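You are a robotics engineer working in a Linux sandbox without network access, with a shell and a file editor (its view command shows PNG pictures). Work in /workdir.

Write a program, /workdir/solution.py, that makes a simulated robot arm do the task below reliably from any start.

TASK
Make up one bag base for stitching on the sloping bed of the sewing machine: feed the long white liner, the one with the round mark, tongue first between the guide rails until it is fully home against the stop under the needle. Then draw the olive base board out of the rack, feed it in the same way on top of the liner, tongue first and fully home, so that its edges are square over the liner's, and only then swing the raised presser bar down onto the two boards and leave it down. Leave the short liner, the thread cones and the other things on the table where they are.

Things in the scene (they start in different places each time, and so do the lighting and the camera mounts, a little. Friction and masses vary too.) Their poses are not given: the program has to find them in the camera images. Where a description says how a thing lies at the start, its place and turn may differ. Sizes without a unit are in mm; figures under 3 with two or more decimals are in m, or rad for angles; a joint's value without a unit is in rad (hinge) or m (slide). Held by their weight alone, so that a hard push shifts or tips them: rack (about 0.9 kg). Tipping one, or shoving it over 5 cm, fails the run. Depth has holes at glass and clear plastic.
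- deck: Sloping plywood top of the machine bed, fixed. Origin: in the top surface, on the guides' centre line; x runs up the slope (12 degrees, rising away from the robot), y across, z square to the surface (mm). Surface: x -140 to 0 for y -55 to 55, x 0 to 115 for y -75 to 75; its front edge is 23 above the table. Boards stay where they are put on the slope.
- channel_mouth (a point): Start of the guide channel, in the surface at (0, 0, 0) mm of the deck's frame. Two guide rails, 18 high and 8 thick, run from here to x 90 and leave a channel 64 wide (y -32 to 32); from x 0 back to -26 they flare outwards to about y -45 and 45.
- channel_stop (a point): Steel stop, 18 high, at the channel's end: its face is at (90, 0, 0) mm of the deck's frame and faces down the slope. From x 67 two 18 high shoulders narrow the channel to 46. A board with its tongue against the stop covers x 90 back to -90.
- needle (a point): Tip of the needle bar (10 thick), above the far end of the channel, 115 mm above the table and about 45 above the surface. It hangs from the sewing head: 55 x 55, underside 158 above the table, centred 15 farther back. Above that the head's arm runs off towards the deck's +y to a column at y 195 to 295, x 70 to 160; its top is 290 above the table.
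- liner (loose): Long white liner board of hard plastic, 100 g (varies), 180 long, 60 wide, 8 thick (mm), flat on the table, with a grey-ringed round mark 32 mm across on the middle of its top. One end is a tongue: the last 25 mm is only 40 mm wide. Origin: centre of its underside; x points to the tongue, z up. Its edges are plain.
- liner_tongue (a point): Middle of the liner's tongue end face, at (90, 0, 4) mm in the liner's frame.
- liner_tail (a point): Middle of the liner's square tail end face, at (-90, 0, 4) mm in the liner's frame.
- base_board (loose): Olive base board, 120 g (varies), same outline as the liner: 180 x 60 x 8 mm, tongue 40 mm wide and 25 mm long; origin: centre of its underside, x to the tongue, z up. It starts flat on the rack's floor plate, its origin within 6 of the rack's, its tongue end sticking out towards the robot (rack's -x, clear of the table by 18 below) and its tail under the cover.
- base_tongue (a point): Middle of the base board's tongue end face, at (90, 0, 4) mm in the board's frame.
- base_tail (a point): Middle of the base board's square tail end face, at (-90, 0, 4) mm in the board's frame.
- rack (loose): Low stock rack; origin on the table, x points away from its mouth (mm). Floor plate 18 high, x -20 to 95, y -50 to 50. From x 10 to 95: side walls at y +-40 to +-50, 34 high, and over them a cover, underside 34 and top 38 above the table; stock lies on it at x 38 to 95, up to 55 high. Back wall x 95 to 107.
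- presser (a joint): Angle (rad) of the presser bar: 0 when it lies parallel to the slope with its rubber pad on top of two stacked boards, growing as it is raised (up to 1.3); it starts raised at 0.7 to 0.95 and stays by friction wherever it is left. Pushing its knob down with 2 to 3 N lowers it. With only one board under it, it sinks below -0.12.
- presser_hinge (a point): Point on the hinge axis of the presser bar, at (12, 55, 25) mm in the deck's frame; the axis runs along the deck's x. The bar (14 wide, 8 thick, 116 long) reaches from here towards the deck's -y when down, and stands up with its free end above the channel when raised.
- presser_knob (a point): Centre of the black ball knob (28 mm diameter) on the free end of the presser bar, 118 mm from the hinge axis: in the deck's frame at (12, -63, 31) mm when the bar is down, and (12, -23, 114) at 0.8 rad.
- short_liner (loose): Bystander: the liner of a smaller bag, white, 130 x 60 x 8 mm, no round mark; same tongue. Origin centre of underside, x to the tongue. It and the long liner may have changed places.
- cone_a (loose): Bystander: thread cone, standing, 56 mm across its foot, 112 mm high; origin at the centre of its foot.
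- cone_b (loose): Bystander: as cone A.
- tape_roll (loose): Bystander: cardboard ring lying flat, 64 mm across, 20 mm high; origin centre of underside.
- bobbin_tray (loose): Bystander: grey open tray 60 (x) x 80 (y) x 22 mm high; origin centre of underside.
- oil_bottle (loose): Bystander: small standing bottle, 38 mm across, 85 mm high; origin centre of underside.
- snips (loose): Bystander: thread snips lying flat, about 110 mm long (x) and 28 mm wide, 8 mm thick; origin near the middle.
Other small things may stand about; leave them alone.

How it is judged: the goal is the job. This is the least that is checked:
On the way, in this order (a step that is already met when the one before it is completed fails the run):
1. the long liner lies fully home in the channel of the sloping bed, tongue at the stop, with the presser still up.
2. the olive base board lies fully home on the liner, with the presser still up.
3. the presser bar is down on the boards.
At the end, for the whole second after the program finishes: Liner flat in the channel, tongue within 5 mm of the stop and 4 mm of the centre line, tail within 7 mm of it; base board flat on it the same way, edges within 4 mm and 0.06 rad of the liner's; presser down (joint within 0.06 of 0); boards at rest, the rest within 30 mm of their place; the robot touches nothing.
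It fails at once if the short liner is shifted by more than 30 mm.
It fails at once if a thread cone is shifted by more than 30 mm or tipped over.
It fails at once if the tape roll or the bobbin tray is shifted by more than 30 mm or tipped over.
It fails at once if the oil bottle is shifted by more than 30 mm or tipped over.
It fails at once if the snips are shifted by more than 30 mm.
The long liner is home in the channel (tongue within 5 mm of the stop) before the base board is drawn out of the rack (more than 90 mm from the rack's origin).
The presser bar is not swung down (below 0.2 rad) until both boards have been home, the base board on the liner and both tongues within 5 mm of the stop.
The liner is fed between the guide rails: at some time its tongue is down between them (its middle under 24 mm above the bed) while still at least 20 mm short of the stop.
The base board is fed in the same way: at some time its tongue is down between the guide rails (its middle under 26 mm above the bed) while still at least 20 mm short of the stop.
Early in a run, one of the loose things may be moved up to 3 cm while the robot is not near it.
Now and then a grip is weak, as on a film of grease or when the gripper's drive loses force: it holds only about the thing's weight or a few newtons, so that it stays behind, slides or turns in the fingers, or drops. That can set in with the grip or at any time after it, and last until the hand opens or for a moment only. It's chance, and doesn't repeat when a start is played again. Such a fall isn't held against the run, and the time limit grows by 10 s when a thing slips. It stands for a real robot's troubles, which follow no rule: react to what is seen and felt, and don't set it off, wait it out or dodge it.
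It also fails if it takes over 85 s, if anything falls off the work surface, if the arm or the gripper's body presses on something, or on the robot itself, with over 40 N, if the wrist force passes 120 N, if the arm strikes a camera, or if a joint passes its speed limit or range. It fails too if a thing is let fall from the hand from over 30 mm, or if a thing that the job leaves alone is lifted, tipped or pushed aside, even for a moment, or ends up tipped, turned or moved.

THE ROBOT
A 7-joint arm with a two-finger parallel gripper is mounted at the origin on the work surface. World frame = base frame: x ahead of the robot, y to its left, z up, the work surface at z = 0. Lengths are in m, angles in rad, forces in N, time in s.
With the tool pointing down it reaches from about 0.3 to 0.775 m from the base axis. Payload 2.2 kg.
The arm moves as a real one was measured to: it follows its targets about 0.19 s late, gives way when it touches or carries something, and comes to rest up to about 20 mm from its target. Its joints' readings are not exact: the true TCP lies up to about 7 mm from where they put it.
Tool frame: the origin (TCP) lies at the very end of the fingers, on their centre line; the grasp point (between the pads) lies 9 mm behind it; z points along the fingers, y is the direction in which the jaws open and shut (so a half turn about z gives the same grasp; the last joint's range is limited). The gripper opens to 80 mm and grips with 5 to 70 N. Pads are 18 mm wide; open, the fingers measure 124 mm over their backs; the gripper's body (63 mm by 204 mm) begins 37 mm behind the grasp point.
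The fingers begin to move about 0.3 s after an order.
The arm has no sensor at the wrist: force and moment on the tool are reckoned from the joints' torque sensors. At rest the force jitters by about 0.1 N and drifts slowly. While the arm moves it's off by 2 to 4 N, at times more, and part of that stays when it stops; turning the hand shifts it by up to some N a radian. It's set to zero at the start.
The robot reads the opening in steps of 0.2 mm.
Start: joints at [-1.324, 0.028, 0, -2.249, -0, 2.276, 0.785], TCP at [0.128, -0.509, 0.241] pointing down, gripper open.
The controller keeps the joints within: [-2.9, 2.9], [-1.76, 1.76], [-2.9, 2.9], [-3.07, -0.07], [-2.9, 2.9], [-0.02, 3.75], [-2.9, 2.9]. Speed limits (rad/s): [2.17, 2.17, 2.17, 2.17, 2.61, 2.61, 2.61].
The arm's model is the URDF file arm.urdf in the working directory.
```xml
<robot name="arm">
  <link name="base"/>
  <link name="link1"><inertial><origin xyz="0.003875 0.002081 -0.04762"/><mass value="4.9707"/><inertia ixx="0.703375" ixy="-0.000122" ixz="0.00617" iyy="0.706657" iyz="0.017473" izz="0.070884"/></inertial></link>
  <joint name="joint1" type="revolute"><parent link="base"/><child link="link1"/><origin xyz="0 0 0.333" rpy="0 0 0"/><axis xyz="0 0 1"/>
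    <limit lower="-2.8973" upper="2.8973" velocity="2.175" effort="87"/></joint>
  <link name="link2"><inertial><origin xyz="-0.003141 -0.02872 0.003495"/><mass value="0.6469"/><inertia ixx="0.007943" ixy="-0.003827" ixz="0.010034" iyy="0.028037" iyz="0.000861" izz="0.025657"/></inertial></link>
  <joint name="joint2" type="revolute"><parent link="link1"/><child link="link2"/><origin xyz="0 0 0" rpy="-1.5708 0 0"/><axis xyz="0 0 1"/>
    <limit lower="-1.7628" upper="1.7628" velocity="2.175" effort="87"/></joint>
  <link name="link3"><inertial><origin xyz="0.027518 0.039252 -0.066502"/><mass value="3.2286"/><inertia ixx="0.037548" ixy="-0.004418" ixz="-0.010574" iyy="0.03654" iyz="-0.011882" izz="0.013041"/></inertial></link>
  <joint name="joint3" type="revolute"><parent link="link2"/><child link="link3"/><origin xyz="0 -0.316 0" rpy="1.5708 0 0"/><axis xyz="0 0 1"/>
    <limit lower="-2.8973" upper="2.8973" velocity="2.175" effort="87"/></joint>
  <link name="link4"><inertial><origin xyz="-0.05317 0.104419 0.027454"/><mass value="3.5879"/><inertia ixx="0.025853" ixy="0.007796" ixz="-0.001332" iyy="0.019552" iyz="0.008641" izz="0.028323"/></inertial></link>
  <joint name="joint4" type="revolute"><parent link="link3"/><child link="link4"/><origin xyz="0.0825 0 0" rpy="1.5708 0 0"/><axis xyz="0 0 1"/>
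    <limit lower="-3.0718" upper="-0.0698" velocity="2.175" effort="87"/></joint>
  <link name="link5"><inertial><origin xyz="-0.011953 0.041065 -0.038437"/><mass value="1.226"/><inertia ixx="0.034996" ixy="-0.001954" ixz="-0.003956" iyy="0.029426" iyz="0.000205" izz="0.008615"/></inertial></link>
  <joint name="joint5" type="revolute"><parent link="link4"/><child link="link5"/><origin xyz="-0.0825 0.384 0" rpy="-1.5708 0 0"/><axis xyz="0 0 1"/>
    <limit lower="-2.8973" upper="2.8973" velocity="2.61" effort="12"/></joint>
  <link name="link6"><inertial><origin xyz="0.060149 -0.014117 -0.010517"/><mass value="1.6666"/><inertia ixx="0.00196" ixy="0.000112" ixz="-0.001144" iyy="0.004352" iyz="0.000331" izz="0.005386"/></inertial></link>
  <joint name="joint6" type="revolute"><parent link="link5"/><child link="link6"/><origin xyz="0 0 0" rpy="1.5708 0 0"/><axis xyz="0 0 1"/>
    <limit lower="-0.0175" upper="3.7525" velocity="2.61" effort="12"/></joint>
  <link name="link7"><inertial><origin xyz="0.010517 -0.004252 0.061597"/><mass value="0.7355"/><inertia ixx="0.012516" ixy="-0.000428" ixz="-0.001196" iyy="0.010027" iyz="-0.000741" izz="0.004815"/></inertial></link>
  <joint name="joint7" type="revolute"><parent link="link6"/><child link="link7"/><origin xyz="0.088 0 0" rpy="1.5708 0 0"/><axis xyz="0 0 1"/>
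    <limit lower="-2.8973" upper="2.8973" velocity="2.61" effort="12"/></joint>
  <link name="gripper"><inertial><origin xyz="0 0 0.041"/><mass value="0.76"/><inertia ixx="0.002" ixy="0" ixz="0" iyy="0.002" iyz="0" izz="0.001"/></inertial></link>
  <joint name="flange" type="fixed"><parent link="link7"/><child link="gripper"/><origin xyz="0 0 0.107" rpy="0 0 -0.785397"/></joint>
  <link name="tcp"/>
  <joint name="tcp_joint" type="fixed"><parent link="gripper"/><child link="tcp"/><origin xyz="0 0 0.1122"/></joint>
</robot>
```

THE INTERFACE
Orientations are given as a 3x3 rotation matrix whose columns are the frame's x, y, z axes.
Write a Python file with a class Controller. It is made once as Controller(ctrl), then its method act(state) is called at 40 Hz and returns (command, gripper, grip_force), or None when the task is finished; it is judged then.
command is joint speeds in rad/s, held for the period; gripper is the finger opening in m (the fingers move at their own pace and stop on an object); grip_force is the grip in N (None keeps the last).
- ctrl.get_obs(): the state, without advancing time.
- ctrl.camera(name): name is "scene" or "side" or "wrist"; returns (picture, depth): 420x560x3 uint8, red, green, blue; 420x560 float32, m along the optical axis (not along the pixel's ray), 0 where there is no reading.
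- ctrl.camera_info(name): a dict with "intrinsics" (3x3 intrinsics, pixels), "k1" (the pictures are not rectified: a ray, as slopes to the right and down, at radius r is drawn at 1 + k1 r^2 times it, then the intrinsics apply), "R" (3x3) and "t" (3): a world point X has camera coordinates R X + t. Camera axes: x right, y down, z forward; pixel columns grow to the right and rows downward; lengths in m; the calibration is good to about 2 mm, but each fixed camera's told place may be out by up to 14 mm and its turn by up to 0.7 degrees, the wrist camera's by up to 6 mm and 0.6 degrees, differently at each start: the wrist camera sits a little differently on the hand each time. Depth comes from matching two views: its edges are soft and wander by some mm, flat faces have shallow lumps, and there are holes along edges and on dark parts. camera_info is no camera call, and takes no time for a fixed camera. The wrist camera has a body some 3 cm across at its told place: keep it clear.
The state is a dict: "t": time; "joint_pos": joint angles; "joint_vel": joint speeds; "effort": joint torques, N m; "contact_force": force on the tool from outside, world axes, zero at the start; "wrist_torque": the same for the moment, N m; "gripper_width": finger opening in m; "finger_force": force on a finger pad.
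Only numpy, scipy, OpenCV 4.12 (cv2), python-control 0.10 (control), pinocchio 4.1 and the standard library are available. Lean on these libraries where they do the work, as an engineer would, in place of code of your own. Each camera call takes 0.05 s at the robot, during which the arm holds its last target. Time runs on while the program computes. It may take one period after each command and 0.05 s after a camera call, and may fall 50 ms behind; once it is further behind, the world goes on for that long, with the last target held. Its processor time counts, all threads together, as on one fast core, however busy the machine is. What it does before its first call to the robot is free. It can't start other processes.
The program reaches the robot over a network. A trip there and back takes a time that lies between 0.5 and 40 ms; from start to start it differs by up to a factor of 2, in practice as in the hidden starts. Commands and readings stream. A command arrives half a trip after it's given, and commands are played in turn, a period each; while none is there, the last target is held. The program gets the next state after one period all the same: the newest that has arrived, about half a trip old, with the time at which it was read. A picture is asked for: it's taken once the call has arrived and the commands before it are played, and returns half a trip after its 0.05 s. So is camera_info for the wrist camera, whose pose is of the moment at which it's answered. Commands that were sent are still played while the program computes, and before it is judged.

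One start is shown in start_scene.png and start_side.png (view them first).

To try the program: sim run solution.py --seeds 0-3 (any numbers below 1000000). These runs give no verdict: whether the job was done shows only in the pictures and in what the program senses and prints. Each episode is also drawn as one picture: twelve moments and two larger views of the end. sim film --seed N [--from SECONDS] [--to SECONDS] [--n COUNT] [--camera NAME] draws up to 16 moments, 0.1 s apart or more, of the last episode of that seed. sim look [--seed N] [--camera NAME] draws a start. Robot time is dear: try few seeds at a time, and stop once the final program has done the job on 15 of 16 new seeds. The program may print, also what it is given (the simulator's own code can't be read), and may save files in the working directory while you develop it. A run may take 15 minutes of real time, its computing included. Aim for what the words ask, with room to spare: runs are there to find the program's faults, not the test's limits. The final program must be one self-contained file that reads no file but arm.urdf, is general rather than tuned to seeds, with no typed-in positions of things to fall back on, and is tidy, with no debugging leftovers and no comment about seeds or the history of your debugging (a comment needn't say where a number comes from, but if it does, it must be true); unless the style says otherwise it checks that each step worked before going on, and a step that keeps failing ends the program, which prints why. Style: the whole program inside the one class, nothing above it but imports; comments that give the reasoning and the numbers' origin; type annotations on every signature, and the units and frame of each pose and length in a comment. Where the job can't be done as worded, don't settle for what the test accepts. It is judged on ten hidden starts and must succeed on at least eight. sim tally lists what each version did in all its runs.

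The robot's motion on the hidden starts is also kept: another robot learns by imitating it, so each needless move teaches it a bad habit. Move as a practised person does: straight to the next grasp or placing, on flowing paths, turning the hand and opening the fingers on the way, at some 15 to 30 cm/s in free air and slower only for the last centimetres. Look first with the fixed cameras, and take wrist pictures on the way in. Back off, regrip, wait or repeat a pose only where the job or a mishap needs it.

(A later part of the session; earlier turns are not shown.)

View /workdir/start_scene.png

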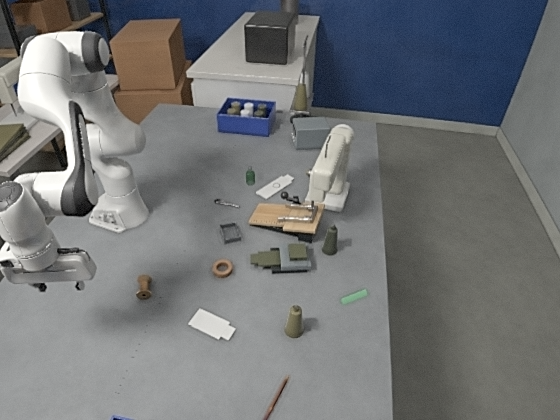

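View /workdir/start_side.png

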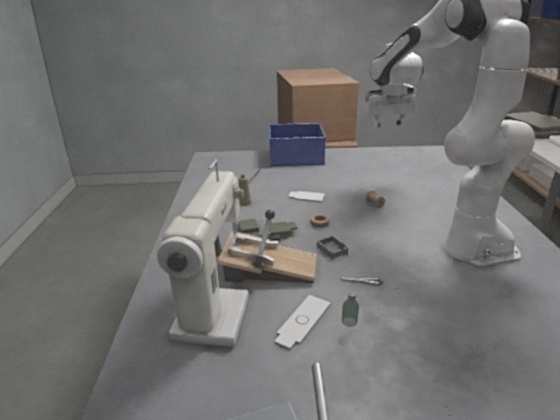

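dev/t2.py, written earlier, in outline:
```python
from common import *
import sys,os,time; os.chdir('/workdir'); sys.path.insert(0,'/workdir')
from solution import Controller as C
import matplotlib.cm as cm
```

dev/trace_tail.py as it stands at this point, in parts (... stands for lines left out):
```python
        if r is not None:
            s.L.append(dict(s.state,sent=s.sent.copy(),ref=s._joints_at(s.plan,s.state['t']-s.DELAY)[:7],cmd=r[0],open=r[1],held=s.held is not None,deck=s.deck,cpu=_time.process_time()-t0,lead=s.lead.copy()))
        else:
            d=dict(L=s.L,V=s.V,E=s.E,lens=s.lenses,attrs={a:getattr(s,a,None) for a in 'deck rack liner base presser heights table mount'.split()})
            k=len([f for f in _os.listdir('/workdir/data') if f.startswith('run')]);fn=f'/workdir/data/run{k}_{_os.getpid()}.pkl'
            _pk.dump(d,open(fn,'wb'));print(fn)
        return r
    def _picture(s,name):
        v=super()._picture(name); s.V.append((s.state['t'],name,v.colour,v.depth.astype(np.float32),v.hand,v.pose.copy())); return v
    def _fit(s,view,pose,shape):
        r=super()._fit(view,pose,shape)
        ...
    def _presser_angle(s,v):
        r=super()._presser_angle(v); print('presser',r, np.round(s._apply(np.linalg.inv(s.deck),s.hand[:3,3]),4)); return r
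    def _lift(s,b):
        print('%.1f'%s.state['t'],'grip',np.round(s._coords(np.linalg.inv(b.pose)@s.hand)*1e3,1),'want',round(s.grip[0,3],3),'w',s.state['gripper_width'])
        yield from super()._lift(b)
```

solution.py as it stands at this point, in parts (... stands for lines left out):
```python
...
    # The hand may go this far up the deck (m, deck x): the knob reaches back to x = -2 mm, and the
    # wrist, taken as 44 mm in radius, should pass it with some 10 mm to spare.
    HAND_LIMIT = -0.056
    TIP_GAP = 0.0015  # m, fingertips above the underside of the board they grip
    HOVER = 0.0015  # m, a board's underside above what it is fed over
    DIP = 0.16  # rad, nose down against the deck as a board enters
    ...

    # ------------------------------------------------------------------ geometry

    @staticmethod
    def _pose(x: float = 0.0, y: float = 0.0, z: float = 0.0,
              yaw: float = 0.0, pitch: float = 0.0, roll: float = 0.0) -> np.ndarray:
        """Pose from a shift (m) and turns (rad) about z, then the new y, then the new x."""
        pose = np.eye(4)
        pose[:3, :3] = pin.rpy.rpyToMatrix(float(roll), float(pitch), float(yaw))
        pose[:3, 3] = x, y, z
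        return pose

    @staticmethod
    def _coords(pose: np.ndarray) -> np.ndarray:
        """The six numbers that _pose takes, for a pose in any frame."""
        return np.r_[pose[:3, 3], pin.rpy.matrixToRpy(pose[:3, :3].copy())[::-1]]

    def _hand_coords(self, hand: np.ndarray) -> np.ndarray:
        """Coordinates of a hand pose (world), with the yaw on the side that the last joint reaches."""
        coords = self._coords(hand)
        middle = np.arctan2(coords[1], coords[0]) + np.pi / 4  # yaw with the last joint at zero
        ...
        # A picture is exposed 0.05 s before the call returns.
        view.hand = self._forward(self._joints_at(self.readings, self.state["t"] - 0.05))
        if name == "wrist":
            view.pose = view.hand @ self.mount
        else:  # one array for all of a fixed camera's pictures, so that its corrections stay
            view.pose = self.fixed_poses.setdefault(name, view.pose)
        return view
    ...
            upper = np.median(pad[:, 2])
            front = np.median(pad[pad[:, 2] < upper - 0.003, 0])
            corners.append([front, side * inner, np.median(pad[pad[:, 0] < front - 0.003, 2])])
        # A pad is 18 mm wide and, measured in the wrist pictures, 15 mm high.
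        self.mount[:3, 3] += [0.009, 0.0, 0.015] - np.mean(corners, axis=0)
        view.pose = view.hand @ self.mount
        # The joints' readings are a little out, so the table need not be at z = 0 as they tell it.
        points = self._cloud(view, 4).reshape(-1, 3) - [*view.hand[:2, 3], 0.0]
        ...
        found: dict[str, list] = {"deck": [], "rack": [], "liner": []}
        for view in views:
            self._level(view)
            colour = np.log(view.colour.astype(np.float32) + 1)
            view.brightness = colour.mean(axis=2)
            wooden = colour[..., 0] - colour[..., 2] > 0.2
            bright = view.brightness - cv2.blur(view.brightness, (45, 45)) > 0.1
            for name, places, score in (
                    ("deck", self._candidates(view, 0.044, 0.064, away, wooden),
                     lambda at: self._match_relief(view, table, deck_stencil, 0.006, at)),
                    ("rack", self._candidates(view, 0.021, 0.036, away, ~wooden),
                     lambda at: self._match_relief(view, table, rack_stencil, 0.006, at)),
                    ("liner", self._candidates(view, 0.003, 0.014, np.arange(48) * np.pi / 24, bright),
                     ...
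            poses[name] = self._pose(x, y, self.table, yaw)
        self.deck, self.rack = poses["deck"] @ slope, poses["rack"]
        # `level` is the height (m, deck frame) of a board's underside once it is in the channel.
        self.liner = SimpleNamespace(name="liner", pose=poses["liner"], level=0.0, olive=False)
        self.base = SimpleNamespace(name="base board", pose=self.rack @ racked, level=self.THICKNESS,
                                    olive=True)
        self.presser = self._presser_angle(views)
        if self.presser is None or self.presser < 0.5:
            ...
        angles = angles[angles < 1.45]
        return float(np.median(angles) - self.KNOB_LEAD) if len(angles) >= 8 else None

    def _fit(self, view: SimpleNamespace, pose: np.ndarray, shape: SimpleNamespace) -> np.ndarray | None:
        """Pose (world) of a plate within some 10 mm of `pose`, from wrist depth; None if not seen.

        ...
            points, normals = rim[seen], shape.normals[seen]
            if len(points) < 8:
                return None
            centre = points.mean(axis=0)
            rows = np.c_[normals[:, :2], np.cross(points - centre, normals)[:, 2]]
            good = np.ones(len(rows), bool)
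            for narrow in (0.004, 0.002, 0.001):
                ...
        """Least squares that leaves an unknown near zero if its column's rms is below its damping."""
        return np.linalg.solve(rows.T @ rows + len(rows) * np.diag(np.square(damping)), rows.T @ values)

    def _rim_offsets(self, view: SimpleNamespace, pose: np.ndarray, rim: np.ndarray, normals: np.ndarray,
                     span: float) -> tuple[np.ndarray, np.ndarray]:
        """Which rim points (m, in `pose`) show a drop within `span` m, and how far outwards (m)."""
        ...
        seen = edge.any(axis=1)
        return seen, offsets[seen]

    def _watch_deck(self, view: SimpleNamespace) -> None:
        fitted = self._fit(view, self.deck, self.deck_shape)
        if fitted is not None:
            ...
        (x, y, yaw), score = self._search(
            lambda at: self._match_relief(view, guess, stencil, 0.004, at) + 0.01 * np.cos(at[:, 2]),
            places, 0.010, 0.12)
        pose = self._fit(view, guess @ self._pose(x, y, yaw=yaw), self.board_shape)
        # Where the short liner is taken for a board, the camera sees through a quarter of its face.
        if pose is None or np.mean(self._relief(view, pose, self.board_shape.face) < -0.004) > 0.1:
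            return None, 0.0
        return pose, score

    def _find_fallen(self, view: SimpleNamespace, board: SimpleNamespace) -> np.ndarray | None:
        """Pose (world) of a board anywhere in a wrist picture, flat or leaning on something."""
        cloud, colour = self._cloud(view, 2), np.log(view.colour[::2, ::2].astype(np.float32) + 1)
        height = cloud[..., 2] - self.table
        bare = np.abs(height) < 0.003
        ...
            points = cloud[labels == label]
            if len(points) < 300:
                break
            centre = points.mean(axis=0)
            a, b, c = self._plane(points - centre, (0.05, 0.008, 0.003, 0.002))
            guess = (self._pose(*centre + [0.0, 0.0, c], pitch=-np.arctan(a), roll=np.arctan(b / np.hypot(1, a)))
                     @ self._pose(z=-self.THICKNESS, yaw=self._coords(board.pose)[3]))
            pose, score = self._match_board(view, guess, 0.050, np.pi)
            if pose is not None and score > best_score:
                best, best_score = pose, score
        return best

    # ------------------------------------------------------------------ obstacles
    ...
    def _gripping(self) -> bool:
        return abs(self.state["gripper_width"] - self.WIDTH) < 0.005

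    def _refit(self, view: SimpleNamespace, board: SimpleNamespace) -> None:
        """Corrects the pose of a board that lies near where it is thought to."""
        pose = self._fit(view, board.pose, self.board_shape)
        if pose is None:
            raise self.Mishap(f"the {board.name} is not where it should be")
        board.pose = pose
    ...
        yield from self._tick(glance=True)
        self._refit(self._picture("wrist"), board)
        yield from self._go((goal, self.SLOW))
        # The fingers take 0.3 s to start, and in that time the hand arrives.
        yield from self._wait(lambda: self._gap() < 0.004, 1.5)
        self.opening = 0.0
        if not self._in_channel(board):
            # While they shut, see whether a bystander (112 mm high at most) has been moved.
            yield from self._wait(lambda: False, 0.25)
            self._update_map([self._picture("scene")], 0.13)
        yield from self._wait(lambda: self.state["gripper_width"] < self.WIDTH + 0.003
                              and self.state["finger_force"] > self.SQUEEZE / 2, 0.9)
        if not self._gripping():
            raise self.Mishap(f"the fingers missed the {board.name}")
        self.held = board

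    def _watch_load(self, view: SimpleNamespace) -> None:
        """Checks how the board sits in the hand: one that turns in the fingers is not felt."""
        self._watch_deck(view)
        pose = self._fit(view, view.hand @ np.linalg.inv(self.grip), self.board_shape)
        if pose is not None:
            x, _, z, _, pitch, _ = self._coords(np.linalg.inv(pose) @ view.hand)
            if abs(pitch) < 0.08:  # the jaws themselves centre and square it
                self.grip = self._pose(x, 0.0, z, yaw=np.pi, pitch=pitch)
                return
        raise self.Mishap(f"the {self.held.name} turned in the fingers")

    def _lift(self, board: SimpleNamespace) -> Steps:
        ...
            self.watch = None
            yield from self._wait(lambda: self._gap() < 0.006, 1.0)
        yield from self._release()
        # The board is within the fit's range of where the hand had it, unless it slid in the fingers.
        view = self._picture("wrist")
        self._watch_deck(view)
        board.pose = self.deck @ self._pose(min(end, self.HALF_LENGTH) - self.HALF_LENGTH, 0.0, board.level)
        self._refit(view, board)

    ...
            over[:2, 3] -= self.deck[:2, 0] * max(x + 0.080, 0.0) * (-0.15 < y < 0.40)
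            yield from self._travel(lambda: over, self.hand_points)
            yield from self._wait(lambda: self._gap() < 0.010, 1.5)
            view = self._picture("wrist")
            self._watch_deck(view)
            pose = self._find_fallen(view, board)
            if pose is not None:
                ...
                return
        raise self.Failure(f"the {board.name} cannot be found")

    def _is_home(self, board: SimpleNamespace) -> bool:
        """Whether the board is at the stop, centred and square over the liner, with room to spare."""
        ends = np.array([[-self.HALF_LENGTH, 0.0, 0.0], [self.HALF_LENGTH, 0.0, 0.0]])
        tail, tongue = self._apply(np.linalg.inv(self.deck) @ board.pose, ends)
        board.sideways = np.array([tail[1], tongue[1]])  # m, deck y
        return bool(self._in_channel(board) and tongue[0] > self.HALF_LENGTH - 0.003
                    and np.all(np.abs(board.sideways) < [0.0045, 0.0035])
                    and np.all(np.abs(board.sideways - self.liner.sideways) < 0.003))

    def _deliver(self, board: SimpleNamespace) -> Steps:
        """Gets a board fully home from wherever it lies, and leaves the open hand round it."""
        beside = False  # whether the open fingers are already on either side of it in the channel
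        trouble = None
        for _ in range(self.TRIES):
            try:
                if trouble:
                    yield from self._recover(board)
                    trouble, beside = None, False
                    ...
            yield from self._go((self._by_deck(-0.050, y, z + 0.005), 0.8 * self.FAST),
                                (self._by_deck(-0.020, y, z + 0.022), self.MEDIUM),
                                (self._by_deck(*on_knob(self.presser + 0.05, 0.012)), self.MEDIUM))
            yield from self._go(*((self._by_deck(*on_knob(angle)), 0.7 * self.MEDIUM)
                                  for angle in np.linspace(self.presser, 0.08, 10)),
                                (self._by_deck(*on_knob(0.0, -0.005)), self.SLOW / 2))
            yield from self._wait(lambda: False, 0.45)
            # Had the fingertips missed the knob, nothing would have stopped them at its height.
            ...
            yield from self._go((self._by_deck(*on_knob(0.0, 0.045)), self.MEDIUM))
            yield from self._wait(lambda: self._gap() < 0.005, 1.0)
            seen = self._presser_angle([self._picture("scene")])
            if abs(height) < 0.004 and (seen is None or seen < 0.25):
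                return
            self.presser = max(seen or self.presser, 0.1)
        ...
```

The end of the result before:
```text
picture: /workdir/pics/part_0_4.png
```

View /workdir/pics/part_0_4.png

View /workdir/pics/film_18_4.png

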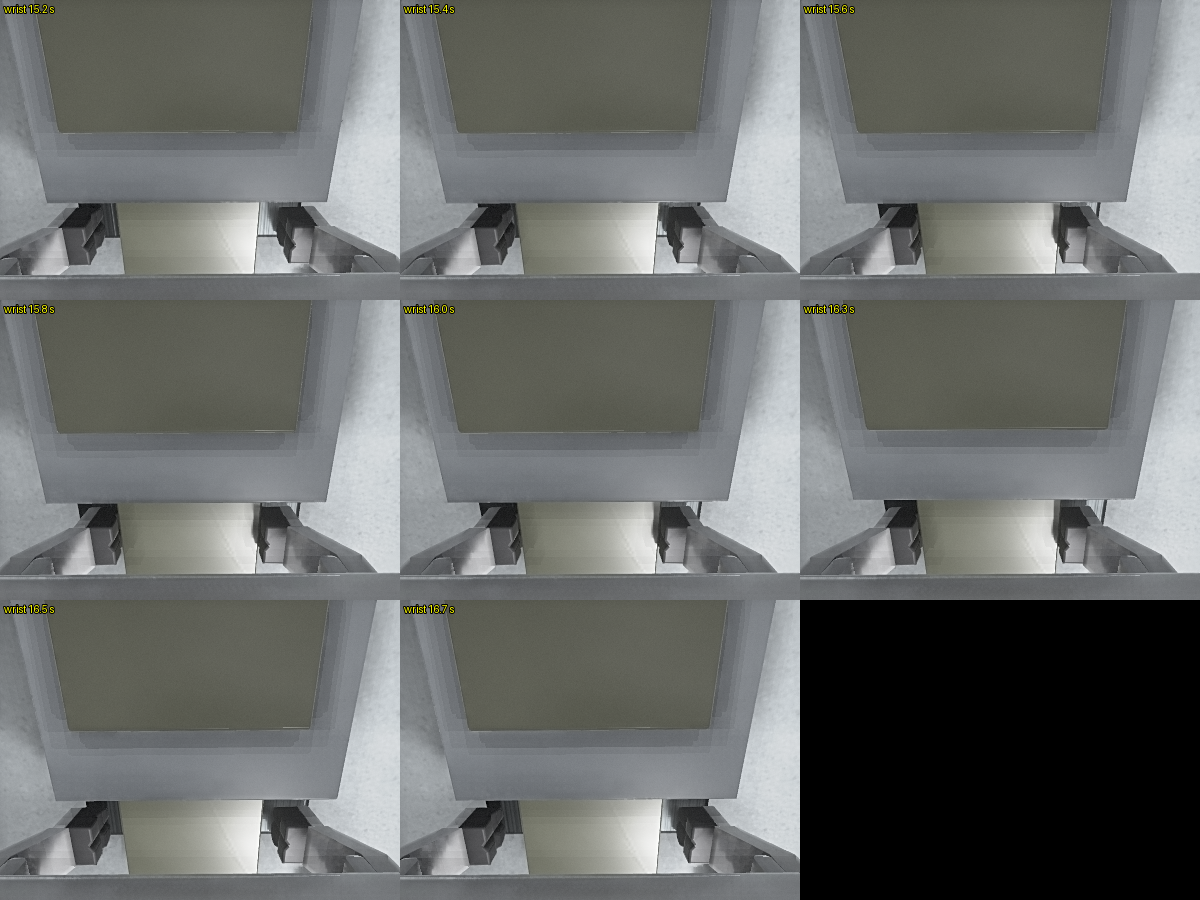

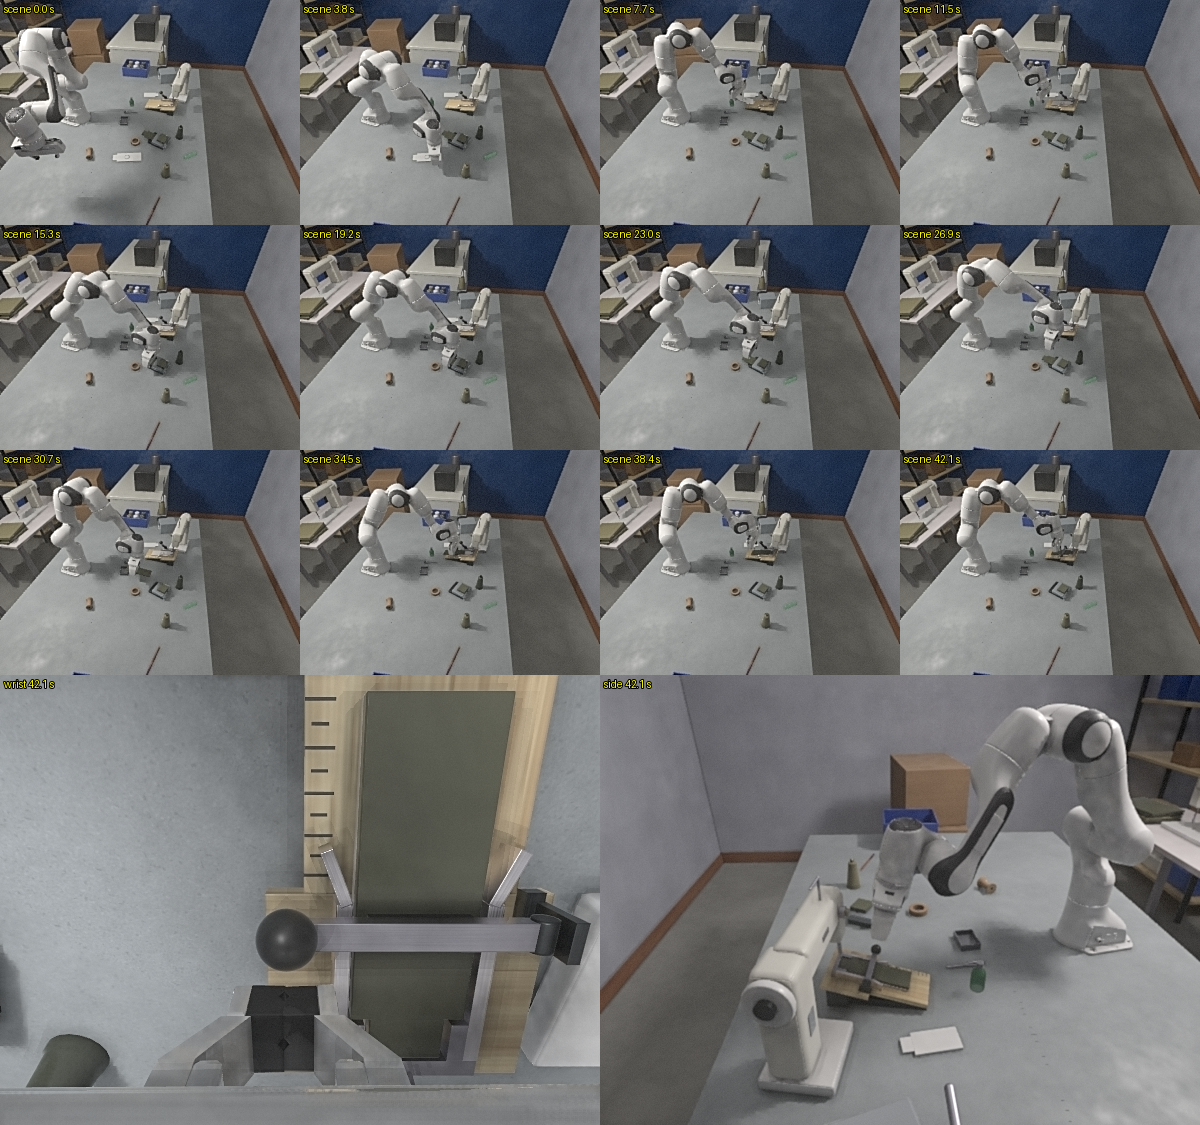

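```bash
cd /workdir; python3 - <<'E'
s=open('solution.py').read()
def rep(a,b):
    global s
    assert s.count(a)==1,(s.count(a),a)
    s=s.replace(a,b)
def between(a,b,new):
    global s
    i=s.index(a);j=s.index(b,i);s=s[:i]+new+s[j:]
rep("        # A pad is 18 mm wide and, measured in the wrist pictures, 15 mm high.\n        self.mount[:3, 3] += [0.009, 0.0, 0.015]",
    "        # A pad is 18 mm wide, and as high: its middle is the grasp point, 9 mm from the tip.\n        self.mount[:3, 3] += [0.009, 0.0, 0.018]")
rep("TIP_GAP = 0.0015","TIP_GAP = 0.0013")
between("    def _fit(self","    @staticmethod\n    def _damped_solve",'''    def _fit_face(self, view: SimpleNamespace, pose: np.ndarray, shape: SimpleNamespace) -> np.ndarray | None:
        """`pose` (world) raised and tilted onto the plate's face as seen; None if that is not within 6 mm."""
        relief = self._relief(view, pose, shape.face)
        on = np.abs(relief) < 0.006
        for band in (0.003, 0.0015, 0.0015):
            if on.sum() < 20:
                return None
            centre = shape.face[on].mean(axis=0)
            rows = np.c_[shape.face[:, :2] - centre[:2], np.ones(len(relief))]
            a, b, c = self._damped_solve(rows[on], relief[on], [0.003, 0.003, 0.0])
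            on = np.abs(rows @ [a, b, c] - relief) < band
        return pose @ self._pose(*centre + [0.0, 0.0, c], pitch=-a, roll=b) @ self._pose(*-centre)

    def _fit_rim(self, view: SimpleNamespace, pose: np.ndarray, shape: SimpleNamespace,
                 span: float) -> np.ndarray | None:
        """`pose` (world) slid and turned onto the drop at the plate's rim; None if not within `span` m.

        What the picture does not show, such as the place along a board whose ends are hidden, stays.
        """
        steps = np.arange(-span, span, 0.0005)
        relief = self._relief(view, pose, shape.rim[:, None] + steps[:, None] * shape.normals[:, None])
        on, off = np.abs(relief) < 0.002, relief < -0.004
        # An edge: on the face for 2 mm, then off it within 3 mm, which allows for a line of holes.
        edge = on[:, :-10] & on[:, 4:-6] & ~on[:, 5:-5] & off[:, 10:]
        steps = steps[4:-6] + 0.00025
        offsets = steps[np.argmin(np.where(edge, np.abs(steps), np.inf), axis=1)]
        # Where the camera sees the side face, the 2 mm drop is drawn a little outside the rim.
        to_camera = (np.linalg.inv(pose) @ view.pose)[:3, 3] - shape.rim
        offsets -= 0.002 * np.maximum((to_camera * shape.normals).sum(axis=1) / to_camera[:, 2], 0.0)
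        seen = good = edge.any(axis=1)
        for band in (0.004, 0.002, 0.001, 0.001):
            if good.sum() < 7:
                return None
            centre = shape.rim[good].mean(axis=0)
            rows = np.c_[shape.normals[:, :2], np.cross(shape.rim - centre, shape.normals)[:, 2]]
            x, y, yaw = self._damped_solve(rows[good], offsets[good], [0.05, 0.05, 0.004])
            good = seen & (np.abs(rows @ [x, y, yaw] - offsets) < band)
        return pose @ self._pose(*centre + [x, y, 0.0], yaw=yaw) @ self._pose(*-centre)

    def _fit(self, view: SimpleNamespace, pose: np.ndarray, shape: SimpleNamespace) -> np.ndarray | None:
        """Pose (world) of a plate within some 10 mm of `pose`, from wrist depth; None if not seen."""
        for span in (0.014, 0.006):
            pose = self._fit_face(view, pose, shape)
            if pose is None or (pose := self._fit_rim(view, pose, shape, span)) is None:
                return None
        return pose

''')
between("    def _rim_offsets","    def _watch_deck",'''    def _behind_tail(self, view: SimpleNamespace, pose: np.ndarray) -> np.ndarray:
        """Heights (m, board frame) of what is seen 4 mm behind the tail of a board at `pose` (world)."""
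        return self._relief(view, pose, self._grid([-self.HALF_LENGTH - 0.004], np.linspace(-0.02, 0.02, 9), [0.0]))

    def _fit_board(self, view: SimpleNamespace, guess: np.ndarray) -> np.ndarray | None:
        """Like _fit, but None too if the board is shorter than it should be or goes on past its tail."""
        pose = self._fit(view, guess, self.board_shape)
        if pose is None or np.mean(self._relief(view, pose, self.board_shape.face) < -0.004) > 0.1:
            return None
        return None if np.mean(np.abs(self._behind_tail(view, pose) - self.THICKNESS) < 0.002) > 0.6 else pose

''')
between("        pose = self._fit(view, guess @ self._pose(x, y, yaw=yaw)","    def _find_fallen",'''        return self._fit_board(view, guess @ self._pose(x, y, yaw=yaw)), score

''')
between("        cloud, colour = self._cloud(view, 2)","            centre = points.mean(axis=0)\n            a, b, c = self._plane(points - centre",'''        # Glare pales the olive board, so go by shape: smooth patches that are raised and not wood.
        cloud = self._cloud(view, 2)
        raised = (cloud[..., 2] > self.table + 0.004) & (cloud[..., 2] < view.hand[2, 3] - 0.02)
        mask = raised & self._smooth(cloud[..., 2], 0.005, 3) & ~self._wooden(view)[::2, ::2]
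        count, labels = cv2.connectedComponents(mask.astype(np.uint8), connectivity=4)
        pixel_areas = np.square(2 * view.depth[::2, ::2] / view.intrinsics[0, 0])
        areas = np.bincount(labels[mask], pixel_areas[mask], count)  # m^2; a whole board has 0.0103
        other = self.liner if board is self.base else self.base
        best, best_score = None, 0.25
        for label in np.flatnonzero((0.002 < areas) & (areas < 0.014)):
            points = cloud[labels == label]
''')
rep('''            if pose is not None and score > best_score:
                best, best_score = pose, score
''','''            if pose is None or score < best_score:
                continue
            x, y, z = (np.linalg.inv(other.pose) @ pose)[:3, 3]
            if np.hypot(x, y) > 0.045 or abs(z) > 0.004:
                best, best_score = pose, score
''')
rep('''            colour = np.log(view.colour.astype(np.float32) + 1)
            view.brightness = colour.mean(axis=2)
            wooden = colour[..., 0] - colour[..., 2] > 0.2
''','''            view.brightness = np.log(view.colour.mean(axis=2, dtype=np.float32) + 1)
            wooden = self._wooden(view)
''')
rep("self._candidates(view, 0.021, 0.036, away, ~wooden)","self._candidates(view, 0.021, 0.036, away, ~wooden)")
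rep('''    @staticmethod
    def _place(points''','''    @staticmethod
    def _wooden(view: SimpleNamespace) -> np.ndarray:
        """Pixels of plywood's colour: redder than both the grey table and the olive stock."""
        red, green, blue = np.moveaxis(view.colour.astype(np.float32), 2, 0)
        return (red > 1.06 * green) & (red > 1.2 * blue)

    @staticmethod
    def _place(points''')
rep(", level=0.0, olive=False)",", level=0.0)")
rep(", level=self.THICKNESS,\n                                    olive=True)",", level=self.THICKNESS)")
rep("        pose = self._fit(view, board.pose, self.board_shape)\n","        pose = self._fit_board(view, board.pose)\n")
between("        # The fingers take 0.3 s to start","        self.held = board",'''        # The fingers take 0.3 s to start, and in that time the hand arrives.
        yield from self._wait(lambda: self._gap() < 0.004, 1.5)
        for last in (False, True):
            self.opening = 0.0
            if not self._in_channel(board):
                # While they shut, see whether a bystander (112 mm high at most) has been moved.
                yield from self._wait(lambda: False, 0.25)
                self._update_map([self._picture("scene")], 0.13)
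            yield from self._wait(lambda: self._gripping() and self._firm(), 0.9)
            if not self._gripping():
                raise self.Mishap(f"the fingers missed the {board.name}")
            if self._firm() or last:
                break
            print(f"At {self.state['t']:.1f} s the grip on the {board.name} is weak.")
            yield from self._release()
''')
rep('''    def _refit(self''','''    def _firm(self) -> bool:
        return self.state["finger_force"] > self.SQUEEZE / 2

    def _refit(self''')
between("        pose = self._fit(view, view.hand @ np.linalg.inv(self.grip)","        raise self.Mishap(f\"the {self.held.name} turned",'''        pose = self._fit_face(view, view.hand @ np.linalg.inv(self.grip), self.board_shape)
        if pose is not None:
            placed = self._fit_rim(view, pose, self.board_shape, 0.014)  # in the rack no edge shows
            x, _, z, _, pitch, _ = self._coords(np.linalg.inv(pose if placed is None else placed) @ view.hand)
            if abs(pitch) < 0.08:  # the jaws themselves centre and square it
                self.grip = self._pose(x, 0.0, z, yaw=np.pi, pitch=pitch)
                return
''')
rep('''        # The board is within the fit's range of where the hand had it, unless it slid in the fingers.
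        view = self._picture("wrist")
        self._watch_deck(view)
''','''        view = self._picture("wrist")
        self._watch_deck(view)
''')
between("    def _is_home(self","    def _deliver",'''    def _is_home(self, board: SimpleNamespace) -> bool:
        """Whether the last wrist picture shows the board at the stop, centred and square on the liner.

        The limits are about 1 mm inside the job's. Sideways they apply to the tail and the middle:
        the rails hold the rest.
        """
        points = self._grid([-self.HALF_LENGTH, 0.0, self.HALF_LENGTH], [0.0], [0.0])
        tail, middle, tongue = self._apply(np.linalg.inv(self.deck) @ board.pose, points)
        board.sideways = np.array([tail[1], middle[1]])  # m, deck y
        on_bare_deck = self._behind_tail(self.wrist_view, board.pose @ self._pose(z=-board.level))
        return bool(self._in_channel(board) and tongue[0] > self.HALF_LENGTH - 0.003
                    and np.all(np.abs(board.sideways) < [0.005, 0.0035])
                    and np.all(np.abs(board.sideways - self.liner.sideways) < 0.003)
                    and np.mean(np.abs(on_bare_deck - self.THICKNESS) < 0.002) < 0.6)  # no liner peeps out

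''')
rep("            view.pose = view.hand @ self.mount\n        else:","            view.pose, self.wrist_view = view.hand @ self.mount, view\n        else:")
rep("TRIES = 5","TRIES = 7")
rep('''            yield from self._go(*((self._by_deck(*on_knob(angle)), 0.7 * self.MEDIUM)
''','''            yield from self._go((self._by_deck(*on_knob(self.presser)), self.SLOW),
                                *((self._by_deck(*on_knob(angle)), 0.7 * self.MEDIUM)
''')
rep("on_knob(0.0, -0.005)","on_knob(0.0, -0.007)")
rep("if abs(height) < 0.004 and","if -0.0055 < height < 0.003 and")
open('solution.py','w').write(s)
t=open('dev/trace_tail.py').read()
t=t.replace("v.colour,v.depth.astype(np.float32),v.hand","v.colour,v.depth,v.hand")
t=t.replace("d=dict(L=s.L,V=s.V,","enc=lambda v:(v[0],v[1],cv2.imencode('.jpg',v[2],[1,92])[1],cv2.imencode('.png',(np.nan_to_num(v[3])*20000).clip(0,65535).astype(np.uint16))[1],v[4],v[5])\n            d=dict(L=s.L,V=[enc(v) for v in s.V],")
t=t.replace("np.round(s._coords(np.linalg.inv(b.pose)@s.hand)*1e3,1)","np.round(s._coords(np.linalg.inv(b.pose)@s.hand)[:3]*1e3,1)")
t+='''    def _watch_load(s,v):
        try: super()._watch_load(v)
        finally: s.p('load',s._coords(s.grip))
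'''
t="\nnp.set_printoptions(suppress=True)\n"+t
open('dev/trace_tail.py','w').write(t)
t=open('dev/show.py').read()
t=t.replace("L=d['L']\n","L=d['L']\nd['V']=[(v[0],v[1],cv2.imdecode(v[2],1),cv2.imdecode(v[3],-1)/20000,v[4],v[5]) for v in d['V']]\n")
t+="    if e[1]=='load': print('%.1f'%e[0],'   load',(e[2]*1e3).round(1))\n"
open('dev/show.py','w').write(t)
E
rm data/run2_* data/run3_*; mkdir -p data/old; mv data/run* data/old; cd dev; export OMP_NUM_THREADS=1; python3 t2.py | grep -v bottle | cut -c1-100; python3 - <<'E'
from t2 import *
for k in range(12):
    c,d=setup(k);print(k,c._coords(c.deck)[:4],c._coords(c.rack)[:4],c._coords(c.liner.pose)[:4],round(c.presser,2))
E
```

```text
[ 0.5756 -0.0019  0.0552 -0.21   -0.2094  0.    ] [ 0.5731  0.2506  0.0031 -1.5449  0.      0.    ] 
1 deck  [ 0.5744 -0.0041  0.0541 -0.2075 -0.2136  0.0029] 0.0065
1   fallen liner [ 0.677  -0.2946  0.0343 -0.0224 -0.0068 -0.0057] 0.3773
1 base  [ 0.5781 -0.271   0.0218  3.0722  0.0034  0.0077] 0.52 0.0208
1   fallen base  [ 0.578  -0.2711  0.0218  3.0718  0.0028  0.0094] 0.375
2   fallen liner [ 0.6771 -0.2947  0.034  -0.0264 -0.0065 -0.0074] 0.3844
2 base  [ 0.5776 -0.2711  0.0215  3.0676  0.0024  0.0083] 0.52 0.0162
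2   fallen base  [ 0.5777 -0.2709  0.0215  3.067   0.0024  0.0084] 0.3617
3   fallen liner [ 0.6773 -0.2942  0.0338 -0.0207 -0.0009 -0.0074] 0.3544
3 base  [ 0.5778 -0.2697  0.0216  3.0854  0.0027  0.0087] 0.54 0.0205
3   fallen base  [ 0.5779 -0.2697  0.0216  3.0857  0.0024  0.009 ] 0.3639
4 base  [ 0.5782 -0.2696  0.0217  3.0723  0.0057  0.0049] 0.52 0.0207
4   fallen base  [ 0.5782 -0.2693  0.0217  3.0795  0.0051  0.0055] 0.3818
5 deck  [ 0.5737 -0.0047  0.0533 -0.2007 -0.2096 -0.0187] 0.0071
5   fallen liner [ 0.5018 -0.3833  0.0067 -0.2456 -0.0024 -0.0141] 0.1779
5 base  [ 0.5752 -0.272   0.0233  3.0678  0.0042  0.0129] 0.46 0.0208
5   fallen base  [ 0.5751 -0.2723  0.0233  3.0643  0.005   0.011 ] 0.2005
6 deck  [ 0.5753 -0.0048  0.0574 -0.1913 -0.2259 -0.0185] 0.0079
6 liner [ 0.5813  0.2361  0.0007 -1.5492 -0.0176  0.0175] 0.45 0.0204
6   fallen liner [ 0.5814  0.2364  0.0007 -1.544  -0.017   0.0169] 0.2137
7 deck  [ 0.575  -0.0041  0.0571 -0.1997 -0.2262 -0.0143] 0.0073
7 liner [ 0.5812  0.2372  0.0008 -1.5507 -0.0159  0.0189] 0.46 0.0206
7   fallen liner [ 0.5812  0.2372  0.0008 -1.5504 -0.0161  0.0194] 0.2985
8 deck  [ 0.574  -0.0019  0.0569 -0.1972 -0.2255 -0.0105] 0.0059
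8 liner [ 0.5804  0.2396  0.0015 -1.5492 -0.0128  0.018 ] 0.37 0.0135
8   fallen liner [ 0.5804  0.2395  0.0015 -1.5495 -0.0128  0.0179] 0.0833
9 deck  [ 0.5731 -0.0008  0.0567 -0.2025 -0.2245 -0.0073] 0.0068
9 liner [ 0.5789  0.2411  0.002  -1.542  -0.0113  0.0178] 0.33 0.0172
9   fallen liner [ 0.5786  0.2411  0.002  -1.5357 -0.0112  0.0177] 0.1004
10 deck  [ 0.5724  0.      0.0563 -0.2041 -0.2253 -0.0085] 0.0066
10 liner [ 0.5795  0.2417  0.0013 -1.5555 -0.018   0.0028] 0.21 0.019
11 deck  [ 0.5725  0.0008  0.0562 -0.1985 -0.2244 -0.0076] 0.0067
11 liner [ 0.5791  0.2417  0.0021 -1.5569 -0.0079  0.0069] 0.2 0.0176
12 deck  [ 0.5724  0.0008  0.0562 -0.1976 -0.2249 -0.0072] 0.0057
12 liner [ 0.5782  0.2418  0.0026 -1.5473 -0.0022  0.0035] 0.21 0.0179
13 deck  [ 0.5738 -0.0052  0.0579 -0.2083 -0.2241 -0.0131] 0.0075
13 liner [ 0.5808  0.2375  0.0018 -1.5538 -0.0159  0.0107] 0.77 0.0204
13   fallen liner [ 0.5807  0.2374  0.0018 -1.5546 -0.0159  0.01  ] 0.3645
13   fallen base  [ 0.6743  0.2006  0.0256  1.3547  0.0118 -0.0193] 0.3412
14 liner [ 0.578   0.2404  0.0041 -1.5519 -0.008   0.0056] 0.97 0.0208
14   fallen liner [ 0.578   0.2406  0.0041 -1.5521 -0.0081  0.0056] 0.1945
14   fallen base  [ 0.669   0.1905  0.0271 -1.7733 -0.0055  0.0159] 0.1931
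0 [ 0.5756 -0.0019  0.0552 -0.21  ] [ 0.5794 -0.2644  0.0031 -0.03  ] [ 0.5731  0.2506  0.0031 -1.5449] 0.79
1 [0.5619 0.2244 0.0557 0.165 ] [ 0.6281 -0.1031  0.0036  0.075 ] [ 0.5219 -0.2856  0.0036 -1.8326] 0.92
2 [ 0.6187  0.1412  0.0546 -0.165 ] [ 0.575  -0.2513  0.0025 -0.615 ] [0.5388 0.355  0.0025 2.573 ] 0.89
3 [0.5569 0.205  0.0553 0.015 ] [ 0.5494 -0.2662  0.0032 -0.12  ] [ 0.4719 -0.44    0.0032  1.5558] 0.95
4 [ 0.6219  0.2087  0.0553 -0.195 ] [ 0.5956 -0.125   0.0032 -0.345 ] [ 0.4519 -0.2963  0.0032 -2.9398] 0.95
5 [ 0.6175  0.0194  0.0551 -0.06  ] [ 0.5387 -0.1881  0.003  -0.465 ] [0.5425 0.3206 0.003  3.0257] 0.92
6 [0.63   0.0369 0.0552 0.    ] [ 0.6387 -0.1956  0.0031  0.    ] [ 0.5637  0.2694  0.0031 -1.5299] 0.96
7 [ 0.5769  0.1244  0.0562 -0.135 ] [ 0.6019 -0.2031  0.0041 -0.225 ] [ 0.4406 -0.3369  0.0041 -2.7339] 0.94
8 [0.5288 0.1738 0.0552 0.12  ] [ 0.6213 -0.2225  0.0031 -0.105 ] [ 0.4625 -0.375   0.0031  0.3218] 0.89
9 [0.6094 0.085  0.0557 0.12  ] [ 0.5419 -0.2775  0.0036 -0.33  ] [0.5256 0.2975 0.0036 1.5149] 0.89
10 [ 0.5794  0.0744  0.0555 -0.165 ] [ 0.6019 -0.1994  0.0034  0.15  ] [ 0.3881 -0.4131  0.0034  1.8585] 0.9
11 [ 0.5694  0.1781  0.0551 -0.195 ] [ 0.6344 -0.0894  0.0029 -0.21  ] [ 0.5731 -0.3906  0.0029 -2.0535] 0.78
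```

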